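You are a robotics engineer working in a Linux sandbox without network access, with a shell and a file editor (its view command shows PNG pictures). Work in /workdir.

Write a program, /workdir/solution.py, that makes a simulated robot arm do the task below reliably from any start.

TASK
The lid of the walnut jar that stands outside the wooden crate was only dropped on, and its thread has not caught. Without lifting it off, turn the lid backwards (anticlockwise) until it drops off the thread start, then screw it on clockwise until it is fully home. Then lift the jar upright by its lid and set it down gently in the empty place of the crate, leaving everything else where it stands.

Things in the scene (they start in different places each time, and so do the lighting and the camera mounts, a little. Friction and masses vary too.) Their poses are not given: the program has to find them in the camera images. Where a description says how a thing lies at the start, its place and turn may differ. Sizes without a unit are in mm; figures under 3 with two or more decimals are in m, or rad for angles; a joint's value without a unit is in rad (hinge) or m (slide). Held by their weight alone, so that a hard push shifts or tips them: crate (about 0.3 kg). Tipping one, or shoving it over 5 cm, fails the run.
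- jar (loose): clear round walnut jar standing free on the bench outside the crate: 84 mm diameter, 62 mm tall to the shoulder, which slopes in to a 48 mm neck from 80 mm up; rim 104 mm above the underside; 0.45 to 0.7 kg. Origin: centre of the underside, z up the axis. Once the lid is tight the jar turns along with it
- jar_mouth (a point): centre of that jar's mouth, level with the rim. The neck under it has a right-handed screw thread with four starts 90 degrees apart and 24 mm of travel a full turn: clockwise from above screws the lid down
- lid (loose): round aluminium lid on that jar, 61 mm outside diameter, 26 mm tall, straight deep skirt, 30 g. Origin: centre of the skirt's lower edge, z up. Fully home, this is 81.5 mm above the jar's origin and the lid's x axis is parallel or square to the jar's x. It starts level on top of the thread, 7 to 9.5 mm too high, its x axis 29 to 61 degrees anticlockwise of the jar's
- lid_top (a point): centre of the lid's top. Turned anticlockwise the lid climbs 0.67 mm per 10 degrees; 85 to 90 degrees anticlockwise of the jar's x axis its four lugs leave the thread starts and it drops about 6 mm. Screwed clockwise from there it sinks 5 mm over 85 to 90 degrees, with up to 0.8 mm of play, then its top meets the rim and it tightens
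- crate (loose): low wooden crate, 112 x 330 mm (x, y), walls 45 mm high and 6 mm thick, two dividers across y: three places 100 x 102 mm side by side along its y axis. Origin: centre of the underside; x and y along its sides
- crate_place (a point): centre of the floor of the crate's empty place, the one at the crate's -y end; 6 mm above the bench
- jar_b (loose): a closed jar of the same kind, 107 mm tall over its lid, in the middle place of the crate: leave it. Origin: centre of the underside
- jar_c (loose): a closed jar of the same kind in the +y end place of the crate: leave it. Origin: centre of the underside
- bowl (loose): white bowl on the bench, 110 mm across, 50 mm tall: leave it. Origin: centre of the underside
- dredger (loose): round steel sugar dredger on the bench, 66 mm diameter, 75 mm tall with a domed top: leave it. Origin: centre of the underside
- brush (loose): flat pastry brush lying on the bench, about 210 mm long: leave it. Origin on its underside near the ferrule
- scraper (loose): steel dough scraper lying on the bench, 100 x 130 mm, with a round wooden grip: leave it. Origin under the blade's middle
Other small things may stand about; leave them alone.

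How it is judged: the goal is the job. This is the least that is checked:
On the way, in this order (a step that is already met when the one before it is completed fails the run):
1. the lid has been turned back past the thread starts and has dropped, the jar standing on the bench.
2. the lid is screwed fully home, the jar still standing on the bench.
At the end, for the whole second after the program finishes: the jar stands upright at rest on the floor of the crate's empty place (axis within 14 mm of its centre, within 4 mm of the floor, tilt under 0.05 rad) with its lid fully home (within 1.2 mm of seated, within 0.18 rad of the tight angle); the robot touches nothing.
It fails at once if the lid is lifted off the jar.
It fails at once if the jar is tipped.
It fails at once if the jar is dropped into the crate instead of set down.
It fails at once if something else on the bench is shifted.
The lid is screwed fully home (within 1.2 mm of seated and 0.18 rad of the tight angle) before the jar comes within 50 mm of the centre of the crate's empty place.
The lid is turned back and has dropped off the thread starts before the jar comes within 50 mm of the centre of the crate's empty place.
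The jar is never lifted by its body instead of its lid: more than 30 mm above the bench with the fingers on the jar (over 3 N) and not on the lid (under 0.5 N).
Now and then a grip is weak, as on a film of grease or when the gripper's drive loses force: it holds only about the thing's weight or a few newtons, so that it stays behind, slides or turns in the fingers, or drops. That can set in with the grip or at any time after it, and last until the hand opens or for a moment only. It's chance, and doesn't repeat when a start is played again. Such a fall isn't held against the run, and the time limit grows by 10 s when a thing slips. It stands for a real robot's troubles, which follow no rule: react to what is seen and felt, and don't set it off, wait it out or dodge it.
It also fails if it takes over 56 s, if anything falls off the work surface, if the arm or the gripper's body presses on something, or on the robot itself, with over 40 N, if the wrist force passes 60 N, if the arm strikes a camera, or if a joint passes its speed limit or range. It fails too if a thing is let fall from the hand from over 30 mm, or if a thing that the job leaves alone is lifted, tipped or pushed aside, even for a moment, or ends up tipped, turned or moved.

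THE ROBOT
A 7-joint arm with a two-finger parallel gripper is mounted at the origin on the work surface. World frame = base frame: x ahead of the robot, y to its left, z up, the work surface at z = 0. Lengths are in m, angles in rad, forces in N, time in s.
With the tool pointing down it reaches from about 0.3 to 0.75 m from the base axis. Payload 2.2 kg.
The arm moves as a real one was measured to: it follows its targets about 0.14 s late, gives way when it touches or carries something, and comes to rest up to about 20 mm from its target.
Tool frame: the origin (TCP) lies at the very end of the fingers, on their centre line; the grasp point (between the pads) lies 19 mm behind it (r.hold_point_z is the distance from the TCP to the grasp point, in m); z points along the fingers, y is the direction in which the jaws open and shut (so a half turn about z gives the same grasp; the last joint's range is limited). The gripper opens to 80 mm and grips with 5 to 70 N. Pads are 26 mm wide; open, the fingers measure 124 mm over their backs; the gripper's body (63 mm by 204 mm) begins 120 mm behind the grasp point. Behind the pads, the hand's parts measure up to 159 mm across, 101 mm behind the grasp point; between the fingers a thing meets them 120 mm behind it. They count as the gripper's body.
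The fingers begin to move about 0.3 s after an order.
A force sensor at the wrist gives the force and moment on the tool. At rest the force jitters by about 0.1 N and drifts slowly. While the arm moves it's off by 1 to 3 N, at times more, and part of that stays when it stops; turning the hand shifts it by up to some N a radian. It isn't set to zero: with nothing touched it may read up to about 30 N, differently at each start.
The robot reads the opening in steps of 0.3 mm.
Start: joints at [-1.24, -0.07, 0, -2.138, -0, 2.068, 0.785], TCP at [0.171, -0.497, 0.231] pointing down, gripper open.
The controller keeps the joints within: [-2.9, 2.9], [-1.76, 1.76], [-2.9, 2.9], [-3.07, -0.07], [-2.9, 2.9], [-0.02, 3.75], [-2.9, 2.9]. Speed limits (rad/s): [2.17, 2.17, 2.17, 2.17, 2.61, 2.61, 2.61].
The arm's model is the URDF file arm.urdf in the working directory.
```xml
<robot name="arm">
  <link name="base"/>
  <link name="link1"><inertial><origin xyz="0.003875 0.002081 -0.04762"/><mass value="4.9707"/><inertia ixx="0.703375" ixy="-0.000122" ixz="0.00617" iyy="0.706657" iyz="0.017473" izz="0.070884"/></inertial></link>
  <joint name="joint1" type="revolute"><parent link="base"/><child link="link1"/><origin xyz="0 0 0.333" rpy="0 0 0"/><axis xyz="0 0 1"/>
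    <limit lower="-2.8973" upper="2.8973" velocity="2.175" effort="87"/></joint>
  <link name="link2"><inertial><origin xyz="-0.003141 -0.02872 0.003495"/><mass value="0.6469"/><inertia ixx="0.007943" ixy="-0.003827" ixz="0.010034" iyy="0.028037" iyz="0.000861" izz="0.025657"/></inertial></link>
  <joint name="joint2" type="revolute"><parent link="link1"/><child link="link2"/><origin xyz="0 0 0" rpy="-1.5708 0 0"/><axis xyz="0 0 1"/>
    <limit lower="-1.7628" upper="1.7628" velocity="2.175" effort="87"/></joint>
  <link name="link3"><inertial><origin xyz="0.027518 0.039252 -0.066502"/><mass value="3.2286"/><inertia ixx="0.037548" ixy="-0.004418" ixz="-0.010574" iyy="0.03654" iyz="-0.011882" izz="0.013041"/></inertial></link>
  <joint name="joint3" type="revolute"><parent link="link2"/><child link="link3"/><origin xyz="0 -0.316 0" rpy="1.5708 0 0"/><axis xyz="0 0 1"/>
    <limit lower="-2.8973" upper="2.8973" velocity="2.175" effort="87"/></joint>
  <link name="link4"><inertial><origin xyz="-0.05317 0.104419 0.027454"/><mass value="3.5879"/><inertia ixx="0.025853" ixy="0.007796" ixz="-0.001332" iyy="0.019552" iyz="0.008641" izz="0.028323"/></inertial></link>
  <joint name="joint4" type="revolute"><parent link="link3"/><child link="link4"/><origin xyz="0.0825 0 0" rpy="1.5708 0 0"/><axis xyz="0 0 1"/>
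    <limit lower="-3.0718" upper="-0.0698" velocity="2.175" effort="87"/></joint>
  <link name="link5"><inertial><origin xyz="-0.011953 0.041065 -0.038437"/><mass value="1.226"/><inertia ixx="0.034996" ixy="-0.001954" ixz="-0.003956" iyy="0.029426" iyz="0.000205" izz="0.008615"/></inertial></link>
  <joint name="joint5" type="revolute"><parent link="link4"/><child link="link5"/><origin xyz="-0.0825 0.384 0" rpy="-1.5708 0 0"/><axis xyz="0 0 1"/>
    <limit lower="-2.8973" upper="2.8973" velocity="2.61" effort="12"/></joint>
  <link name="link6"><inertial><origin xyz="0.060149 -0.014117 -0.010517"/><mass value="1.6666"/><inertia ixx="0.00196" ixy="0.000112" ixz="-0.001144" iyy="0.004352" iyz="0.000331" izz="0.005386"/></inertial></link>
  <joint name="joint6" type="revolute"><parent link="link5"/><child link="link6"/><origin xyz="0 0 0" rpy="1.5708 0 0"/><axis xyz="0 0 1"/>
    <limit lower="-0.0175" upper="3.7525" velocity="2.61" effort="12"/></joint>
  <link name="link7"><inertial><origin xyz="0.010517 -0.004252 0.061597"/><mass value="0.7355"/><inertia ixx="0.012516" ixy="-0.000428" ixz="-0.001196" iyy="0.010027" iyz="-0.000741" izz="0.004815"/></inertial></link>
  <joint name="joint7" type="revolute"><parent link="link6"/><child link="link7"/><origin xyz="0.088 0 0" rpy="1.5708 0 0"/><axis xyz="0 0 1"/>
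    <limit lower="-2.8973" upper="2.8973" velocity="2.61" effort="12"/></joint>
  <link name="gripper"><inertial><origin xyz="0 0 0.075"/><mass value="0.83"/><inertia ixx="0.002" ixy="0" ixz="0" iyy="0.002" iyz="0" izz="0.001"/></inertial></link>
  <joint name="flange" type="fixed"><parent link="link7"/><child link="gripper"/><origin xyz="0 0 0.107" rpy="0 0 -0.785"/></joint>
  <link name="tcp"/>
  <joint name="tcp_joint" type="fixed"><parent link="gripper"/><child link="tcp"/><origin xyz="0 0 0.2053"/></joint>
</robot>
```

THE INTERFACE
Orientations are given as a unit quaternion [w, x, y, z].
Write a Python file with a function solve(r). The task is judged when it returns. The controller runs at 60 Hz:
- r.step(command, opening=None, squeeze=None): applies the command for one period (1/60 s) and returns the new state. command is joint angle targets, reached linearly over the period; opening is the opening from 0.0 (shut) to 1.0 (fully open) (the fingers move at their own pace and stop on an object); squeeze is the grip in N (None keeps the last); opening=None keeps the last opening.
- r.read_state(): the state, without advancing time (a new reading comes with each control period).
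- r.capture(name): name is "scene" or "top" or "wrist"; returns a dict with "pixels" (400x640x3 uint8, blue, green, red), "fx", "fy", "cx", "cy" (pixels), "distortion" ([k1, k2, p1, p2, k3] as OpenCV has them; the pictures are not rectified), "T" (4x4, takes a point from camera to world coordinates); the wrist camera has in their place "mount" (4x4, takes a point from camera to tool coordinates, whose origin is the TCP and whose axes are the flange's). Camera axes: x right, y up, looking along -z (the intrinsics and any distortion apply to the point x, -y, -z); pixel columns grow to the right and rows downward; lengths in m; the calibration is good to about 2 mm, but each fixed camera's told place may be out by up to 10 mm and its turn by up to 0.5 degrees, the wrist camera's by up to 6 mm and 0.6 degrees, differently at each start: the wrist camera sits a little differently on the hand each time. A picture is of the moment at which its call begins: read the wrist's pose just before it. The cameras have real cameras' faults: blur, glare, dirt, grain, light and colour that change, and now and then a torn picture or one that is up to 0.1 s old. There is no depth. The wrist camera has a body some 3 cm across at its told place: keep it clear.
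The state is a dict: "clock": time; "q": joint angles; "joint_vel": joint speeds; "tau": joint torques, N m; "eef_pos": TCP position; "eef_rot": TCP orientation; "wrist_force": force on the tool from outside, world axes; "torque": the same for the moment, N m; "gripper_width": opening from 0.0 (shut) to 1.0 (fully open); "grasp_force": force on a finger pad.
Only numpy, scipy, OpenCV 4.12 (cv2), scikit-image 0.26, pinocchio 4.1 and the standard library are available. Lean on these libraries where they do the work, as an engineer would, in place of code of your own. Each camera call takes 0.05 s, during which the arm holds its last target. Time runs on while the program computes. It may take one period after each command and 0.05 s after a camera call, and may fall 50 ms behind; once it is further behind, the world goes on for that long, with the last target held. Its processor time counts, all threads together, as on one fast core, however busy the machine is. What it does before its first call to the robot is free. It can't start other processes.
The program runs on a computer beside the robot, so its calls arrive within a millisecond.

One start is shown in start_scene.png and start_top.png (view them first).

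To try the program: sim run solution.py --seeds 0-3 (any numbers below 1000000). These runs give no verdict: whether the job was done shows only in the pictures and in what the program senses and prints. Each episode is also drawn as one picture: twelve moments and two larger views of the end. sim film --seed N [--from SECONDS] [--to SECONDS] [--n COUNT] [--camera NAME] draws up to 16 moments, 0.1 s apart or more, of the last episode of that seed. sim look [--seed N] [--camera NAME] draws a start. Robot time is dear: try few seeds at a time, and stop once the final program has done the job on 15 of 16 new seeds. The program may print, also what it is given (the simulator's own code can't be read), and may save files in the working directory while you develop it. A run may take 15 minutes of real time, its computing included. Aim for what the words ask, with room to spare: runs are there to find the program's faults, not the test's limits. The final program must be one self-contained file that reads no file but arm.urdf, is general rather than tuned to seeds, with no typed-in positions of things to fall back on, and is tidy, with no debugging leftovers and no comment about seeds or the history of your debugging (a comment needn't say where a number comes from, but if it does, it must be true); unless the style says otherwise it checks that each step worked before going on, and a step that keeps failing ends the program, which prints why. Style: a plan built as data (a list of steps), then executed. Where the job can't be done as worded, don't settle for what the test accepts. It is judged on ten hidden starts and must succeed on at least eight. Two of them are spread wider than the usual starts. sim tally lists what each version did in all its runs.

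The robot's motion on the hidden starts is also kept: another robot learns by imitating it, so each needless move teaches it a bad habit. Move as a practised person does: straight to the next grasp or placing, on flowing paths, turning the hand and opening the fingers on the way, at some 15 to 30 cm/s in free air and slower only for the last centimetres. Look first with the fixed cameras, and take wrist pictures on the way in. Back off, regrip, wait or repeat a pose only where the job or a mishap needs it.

View /workdir/start_scene.png

View /workdir/start_top.png

```bash
cd /workdir; ls -la; sim --help; sim run --help; sim look --help; sim film --help; nproc; python3 -V
```

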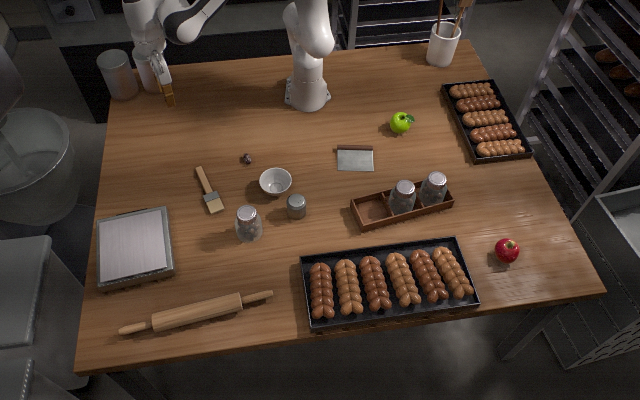

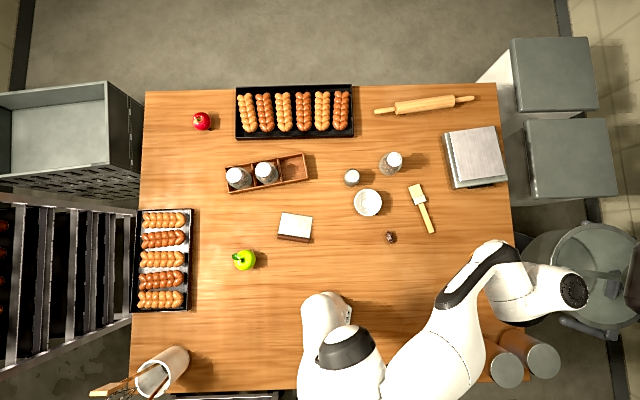

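```text
total 764
drwxr-xr-x  3 agent agent   4096 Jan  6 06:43 .
drwxr-xr-x 23 root  root    4096 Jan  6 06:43 ..
-rw-r--r--  1 agent agent   3568 Jan  1  1970 arm.urdf
drwxr-xr-x  2 agent agent   4096 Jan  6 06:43 pics
-rw-r--r--  1 agent agent 425584 Jan  1  1970 start_scene.png
-rw-r--r--  1 agent agent 338055 Jan  1  1970 start_top.png
usage: sim [-h] {run,look,film,tally} ...

positional arguments:
  {run,look,film,tally}

options:
  -h, --help            show this help message and exit
usage: sim run [-h] [--seeds SEEDS] [--film] program

positional arguments:
  program

options:
  -h, --help     show this help message and exit
  --seeds SEEDS
  --film
usage: sim look [-h] [--seed SEED] [--camera CAMERA]

options:
  -h, --help       show this help message and exit
  --seed SEED
  --camera CAMERA
usage: sim film [-h] [--seed SEED] [--from START] [--to STOP] [--n N]
                [--camera CAMERA]

options:
  -h, --help       show this help message and exit
  --seed SEED
  --from START
  --to STOP
  --n N
  --camera CAMERA
4
Python 3.13.15
```

```bash
cd /workdir; ls pics; sim look --seed 1; sim look --seed 2 --camera top; sim look --seed 2 --camera wrist; sim tally; ls pics
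```

```text
picture: /workdir/pics/look_1.png
picture: /workdir/pics/look_2.png
picture: /workdir/pics/look_3.png
no runs yet
look_1.png
look_2.png
look_3.png
```

View /workdir/pics/look_1.png

View /workdir/pics/look_2.png

View /workdir/pics/look_3.png

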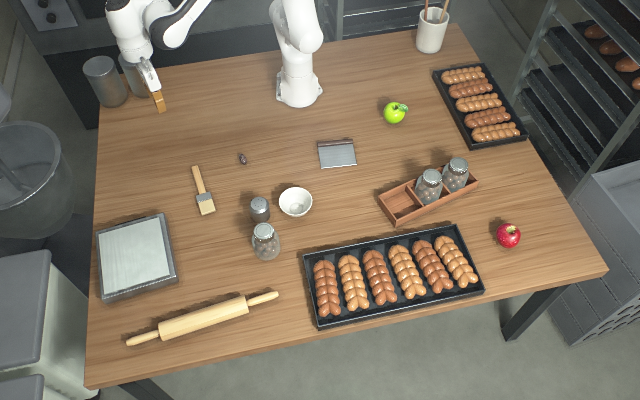

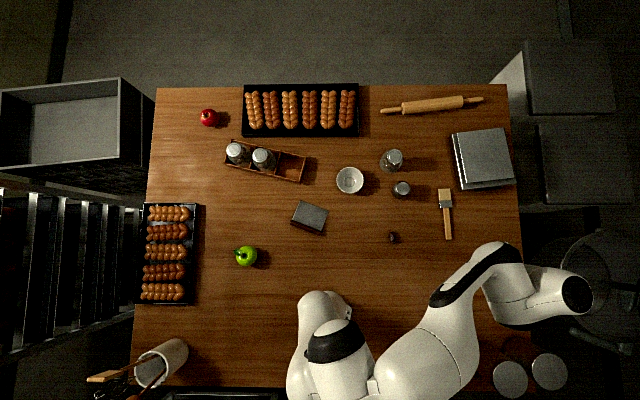

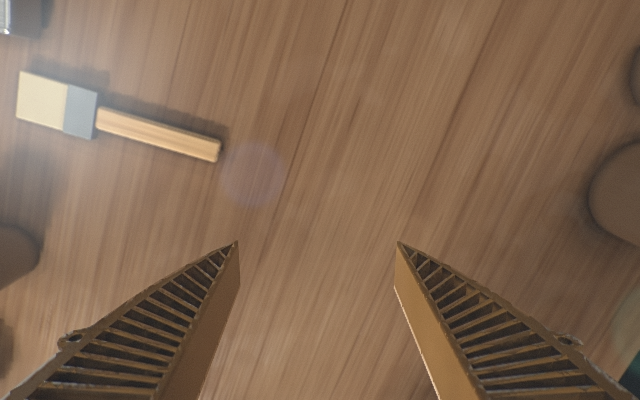

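```bash
cd /workdir; mkdir -p data dev; cat > dev/grab.py <<'E'
import pickle, os, numpy as np
def solve(r):
    d={'state':r.read_state()}
    for n in ('top','scene','wrist'):
        d[n]=[r.capture(n) for _ in range(2)]
    k=len([f for f in os.listdir('data') if f.startswith('start')])
    pickle.dump(d,open(f'data/start{k:03d}.pkl','wb'))
    if k==0:
        print(d['state'], r.hold_point_z, [a for a in dir(r) if a[0]!='_'])
    np.set_printoptions(precision=4,suppress=True)
    if k<2:
      for n in ('top','scene','wrist'):
        print(n,{a:b for a,b in d[n][0].items() if a!='pixels'})
E
time sim run dev/grab.py --seeds 0-11; ls data pics
```

```text
seed 0: ran (1.6 s)
  peaks (forces smoothed over 0.04 s; joint_speed as a share of its limit): {'wrist_N': 0.04, 'joint_speed': 0.0}
seed 1: ran (1.6 s)
  peaks (forces smoothed over 0.04 s; joint_speed as a share of its limit): {'wrist_N': 0.04, 'joint_speed': 0.0}
  printed:
    {'clock': 0.0, 'q': array([-1.23999878e+00, -6.89184542e-02,  1.51497223e-05, -2.13799318e+00,
            2.12631626e-06,  2.06782181e+00,  7.84996761e-01]), 'joint_vel': array([-0.00205865,  0.00055124,  0.00260528,  0.00283296,  0.00123053,
            0.00174727,  0.00111269]), 'tau': array([ -0.03590976, -27.88628031,  -0.03004291,  22.85600257,
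             0.58805798,   2.46569709,  -0.03617236]), 'eef_pos': array([ 0.1704901 , -0.49642762,  0.23047068]), 'eef_rot': array([-3.64325861e-04,  8.13883689e-01, -5.81027493e-01, -5.09622350e-04]), 'wrist_force': array([ 0.91706512, -5.74341777, -2.61859231]), 'torque': array([ 0.0167644 , -0.00901244,  0.01349682]), 'grasp_force': 0.0, 'gripper_width': 1.0002732919254658} 0.0189 ['MotionError', 'capture', 'hold_point_z', 'read_state', 'step']
    top {'fx': 293.47222222222223, 'fy': 293.47222222222223, 'cx': 327.0388888888889, 'cy': 193.57222222222222, 'distortion': array([0., 0., 0., 0., 0.]), 'T': array([[ 0.0143,  0.9873, -0.1583,  0.2758],
           [-0.9996,  0.0179,  0.0212, -0.0032],
           [ 0.0238,  0.1579,  0.9872,  1.2163],
           [ 0.    ,  0.    ,  0.    ,  1.    ]])}
    scene {'fx': 489.59, 'fy': 489.59, 'cx': 316.41, 'cy': 177.19, 'distortion': array([0., 0., 0., 0., 0.]), 'T': array([[ 0.2112, -0.7927,  0.5719,  1.397 ],
           [ 0.9774,  0.1767, -0.116 , -0.2162],
           [-0.0092,  0.5835,  0.8121,  1.3831],
           [ 0.    ,  0.    ,  0.    ,  1.    ]])}
    wrist {'fx': 392.96, 'fy': 391.87, 'cx': 312.03, 'cy': 202.01, 'distortion': array([-0.0515,  0.0546, -0.0006,  0.0004, -0.0178]), 'mount': array([[-0.0009,  0.9621,  0.2726,  0.0807],
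           [ 1.    ,  0.001 , -0.0002, -0.0013],
           [-0.0005,  0.2726, -0.9621, -0.1853],
           [ 0.    ,  0.    ,  0.    ,  1.    ]])}
seed 2: ran (1.6 s)
  peaks (forces smoothed over 0.04 s; joint_speed as a share of its limit): {'wrist_N': 0.04, 'joint_speed': 0.0}
  printed:
    top {'fx': 293.47222222222223, 'fy': 293.47222222222223, 'cx': 327.0388888888889, 'cy': 193.57222222222222, 'distortion': array([0., 0., 0., 0., 0.]), 'T': array([[ 0.0017,  0.9881, -0.1539,  0.2771],
           [-0.9995, -0.0032, -0.0317, -0.0337],
           [-0.0318,  0.1539,  0.9876,  1.222 ],
           [ 0.    ,  0.    ,  0.    ,  1.    ]])}
    scene {'fx': 489.59, 'fy': 489.59, 'cx': 316.41, 'cy': 177.19, 'distortion': array([0., 0., 0., 0., 0.]), 'T': array([[ 0.1982, -0.7876,  0.5835,  1.3823],
           [ 0.98  ,  0.15  , -0.1304, -0.2086],
           [ 0.0152,  0.5977,  0.8016,  1.377 ],
           [ 0.    ,  0.    ,  0.    ,  1.    ]])}
    wrist {'fx': 392.96, 'fy': 391.87, 'cx': 312.03, 'cy': 202.01, 'distortion': array([-0.0515,  0.0546, -0.0006,  0.0004, -0.0178]), 'mount': array([[-0.0009,  0.9621,  0.2726,  0.0807],
           [ 1.    ,  0.001 , -0.0002, -0.0013],
           [-0.0005,  0.2726, -0.9621, -0.1853],
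           [ 0.    ,  0.    ,  0.    ,  1.    ]])}
seed 3: ran (1.6 s)
  peaks (forces smoothed over 0.04 s; joint_speed as a share of its limit): {'wrist_N': 0.04, 'joint_speed': 0.0}
seed 4: ran (1.6 s)
  peaks (forces smoothed over 0.04 s; joint_speed as a share of its limit): {'wrist_N': 0.04, 'joint_speed': 0.0}
seed 5: ran (1.6 s)
  peaks (forces smoothed over 0.04 s; joint_speed as a share of its limit): {'wrist_N': 0.04, 'joint_speed': 0.0}
seed 6: ran (1.6 s)
  peaks (forces smoothed over 0.04 s; joint_speed as a share of its limit): {'wrist_N': 0.04, 'joint_speed': 0.0}
seed 7: ran (1.6 s)
  peaks (forces smoothed over 0.04 s; joint_speed as a share of its limit): {'wrist_N': 0.04, 'joint_speed': 0.0}
seed 8: ran (1.6 s)
  peaks (forces smoothed over 0.04 s; joint_speed as a share of its limit): {'wrist_N': 0.04, 'joint_speed': 0.0}
seed 9: ran (1.6 s)
  peaks (forces smoothed over 0.04 s; joint_speed as a share of its limit): {'wrist_N': 0.04, 'joint_speed': 0.0}
seed 10: ran (1.6 s)
  peaks (forces smoothed over 0.04 s; joint_speed as a share of its limit): {'wrist_N': 0.04, 'joint_speed': 0.0}
seed 11: ran (1.6 s)
  peaks (forces smoothed over 0.04 s; joint_speed as a share of its limit): {'wrist_N': 0.04, 'joint_speed': 0.0}
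12 run
data:
start000.pkl
start001.pkl
start002.pkl
start003.pkl
start004.pkl
start005.pkl
start006.pkl
start007.pkl
start008.pkl
start009.pkl
start010.pkl
start011.pkl

pics:
look_1.png
look_2.png
look_3.png

real	0m25.194s
user	0m0.025s
sys	0m0.008s
```

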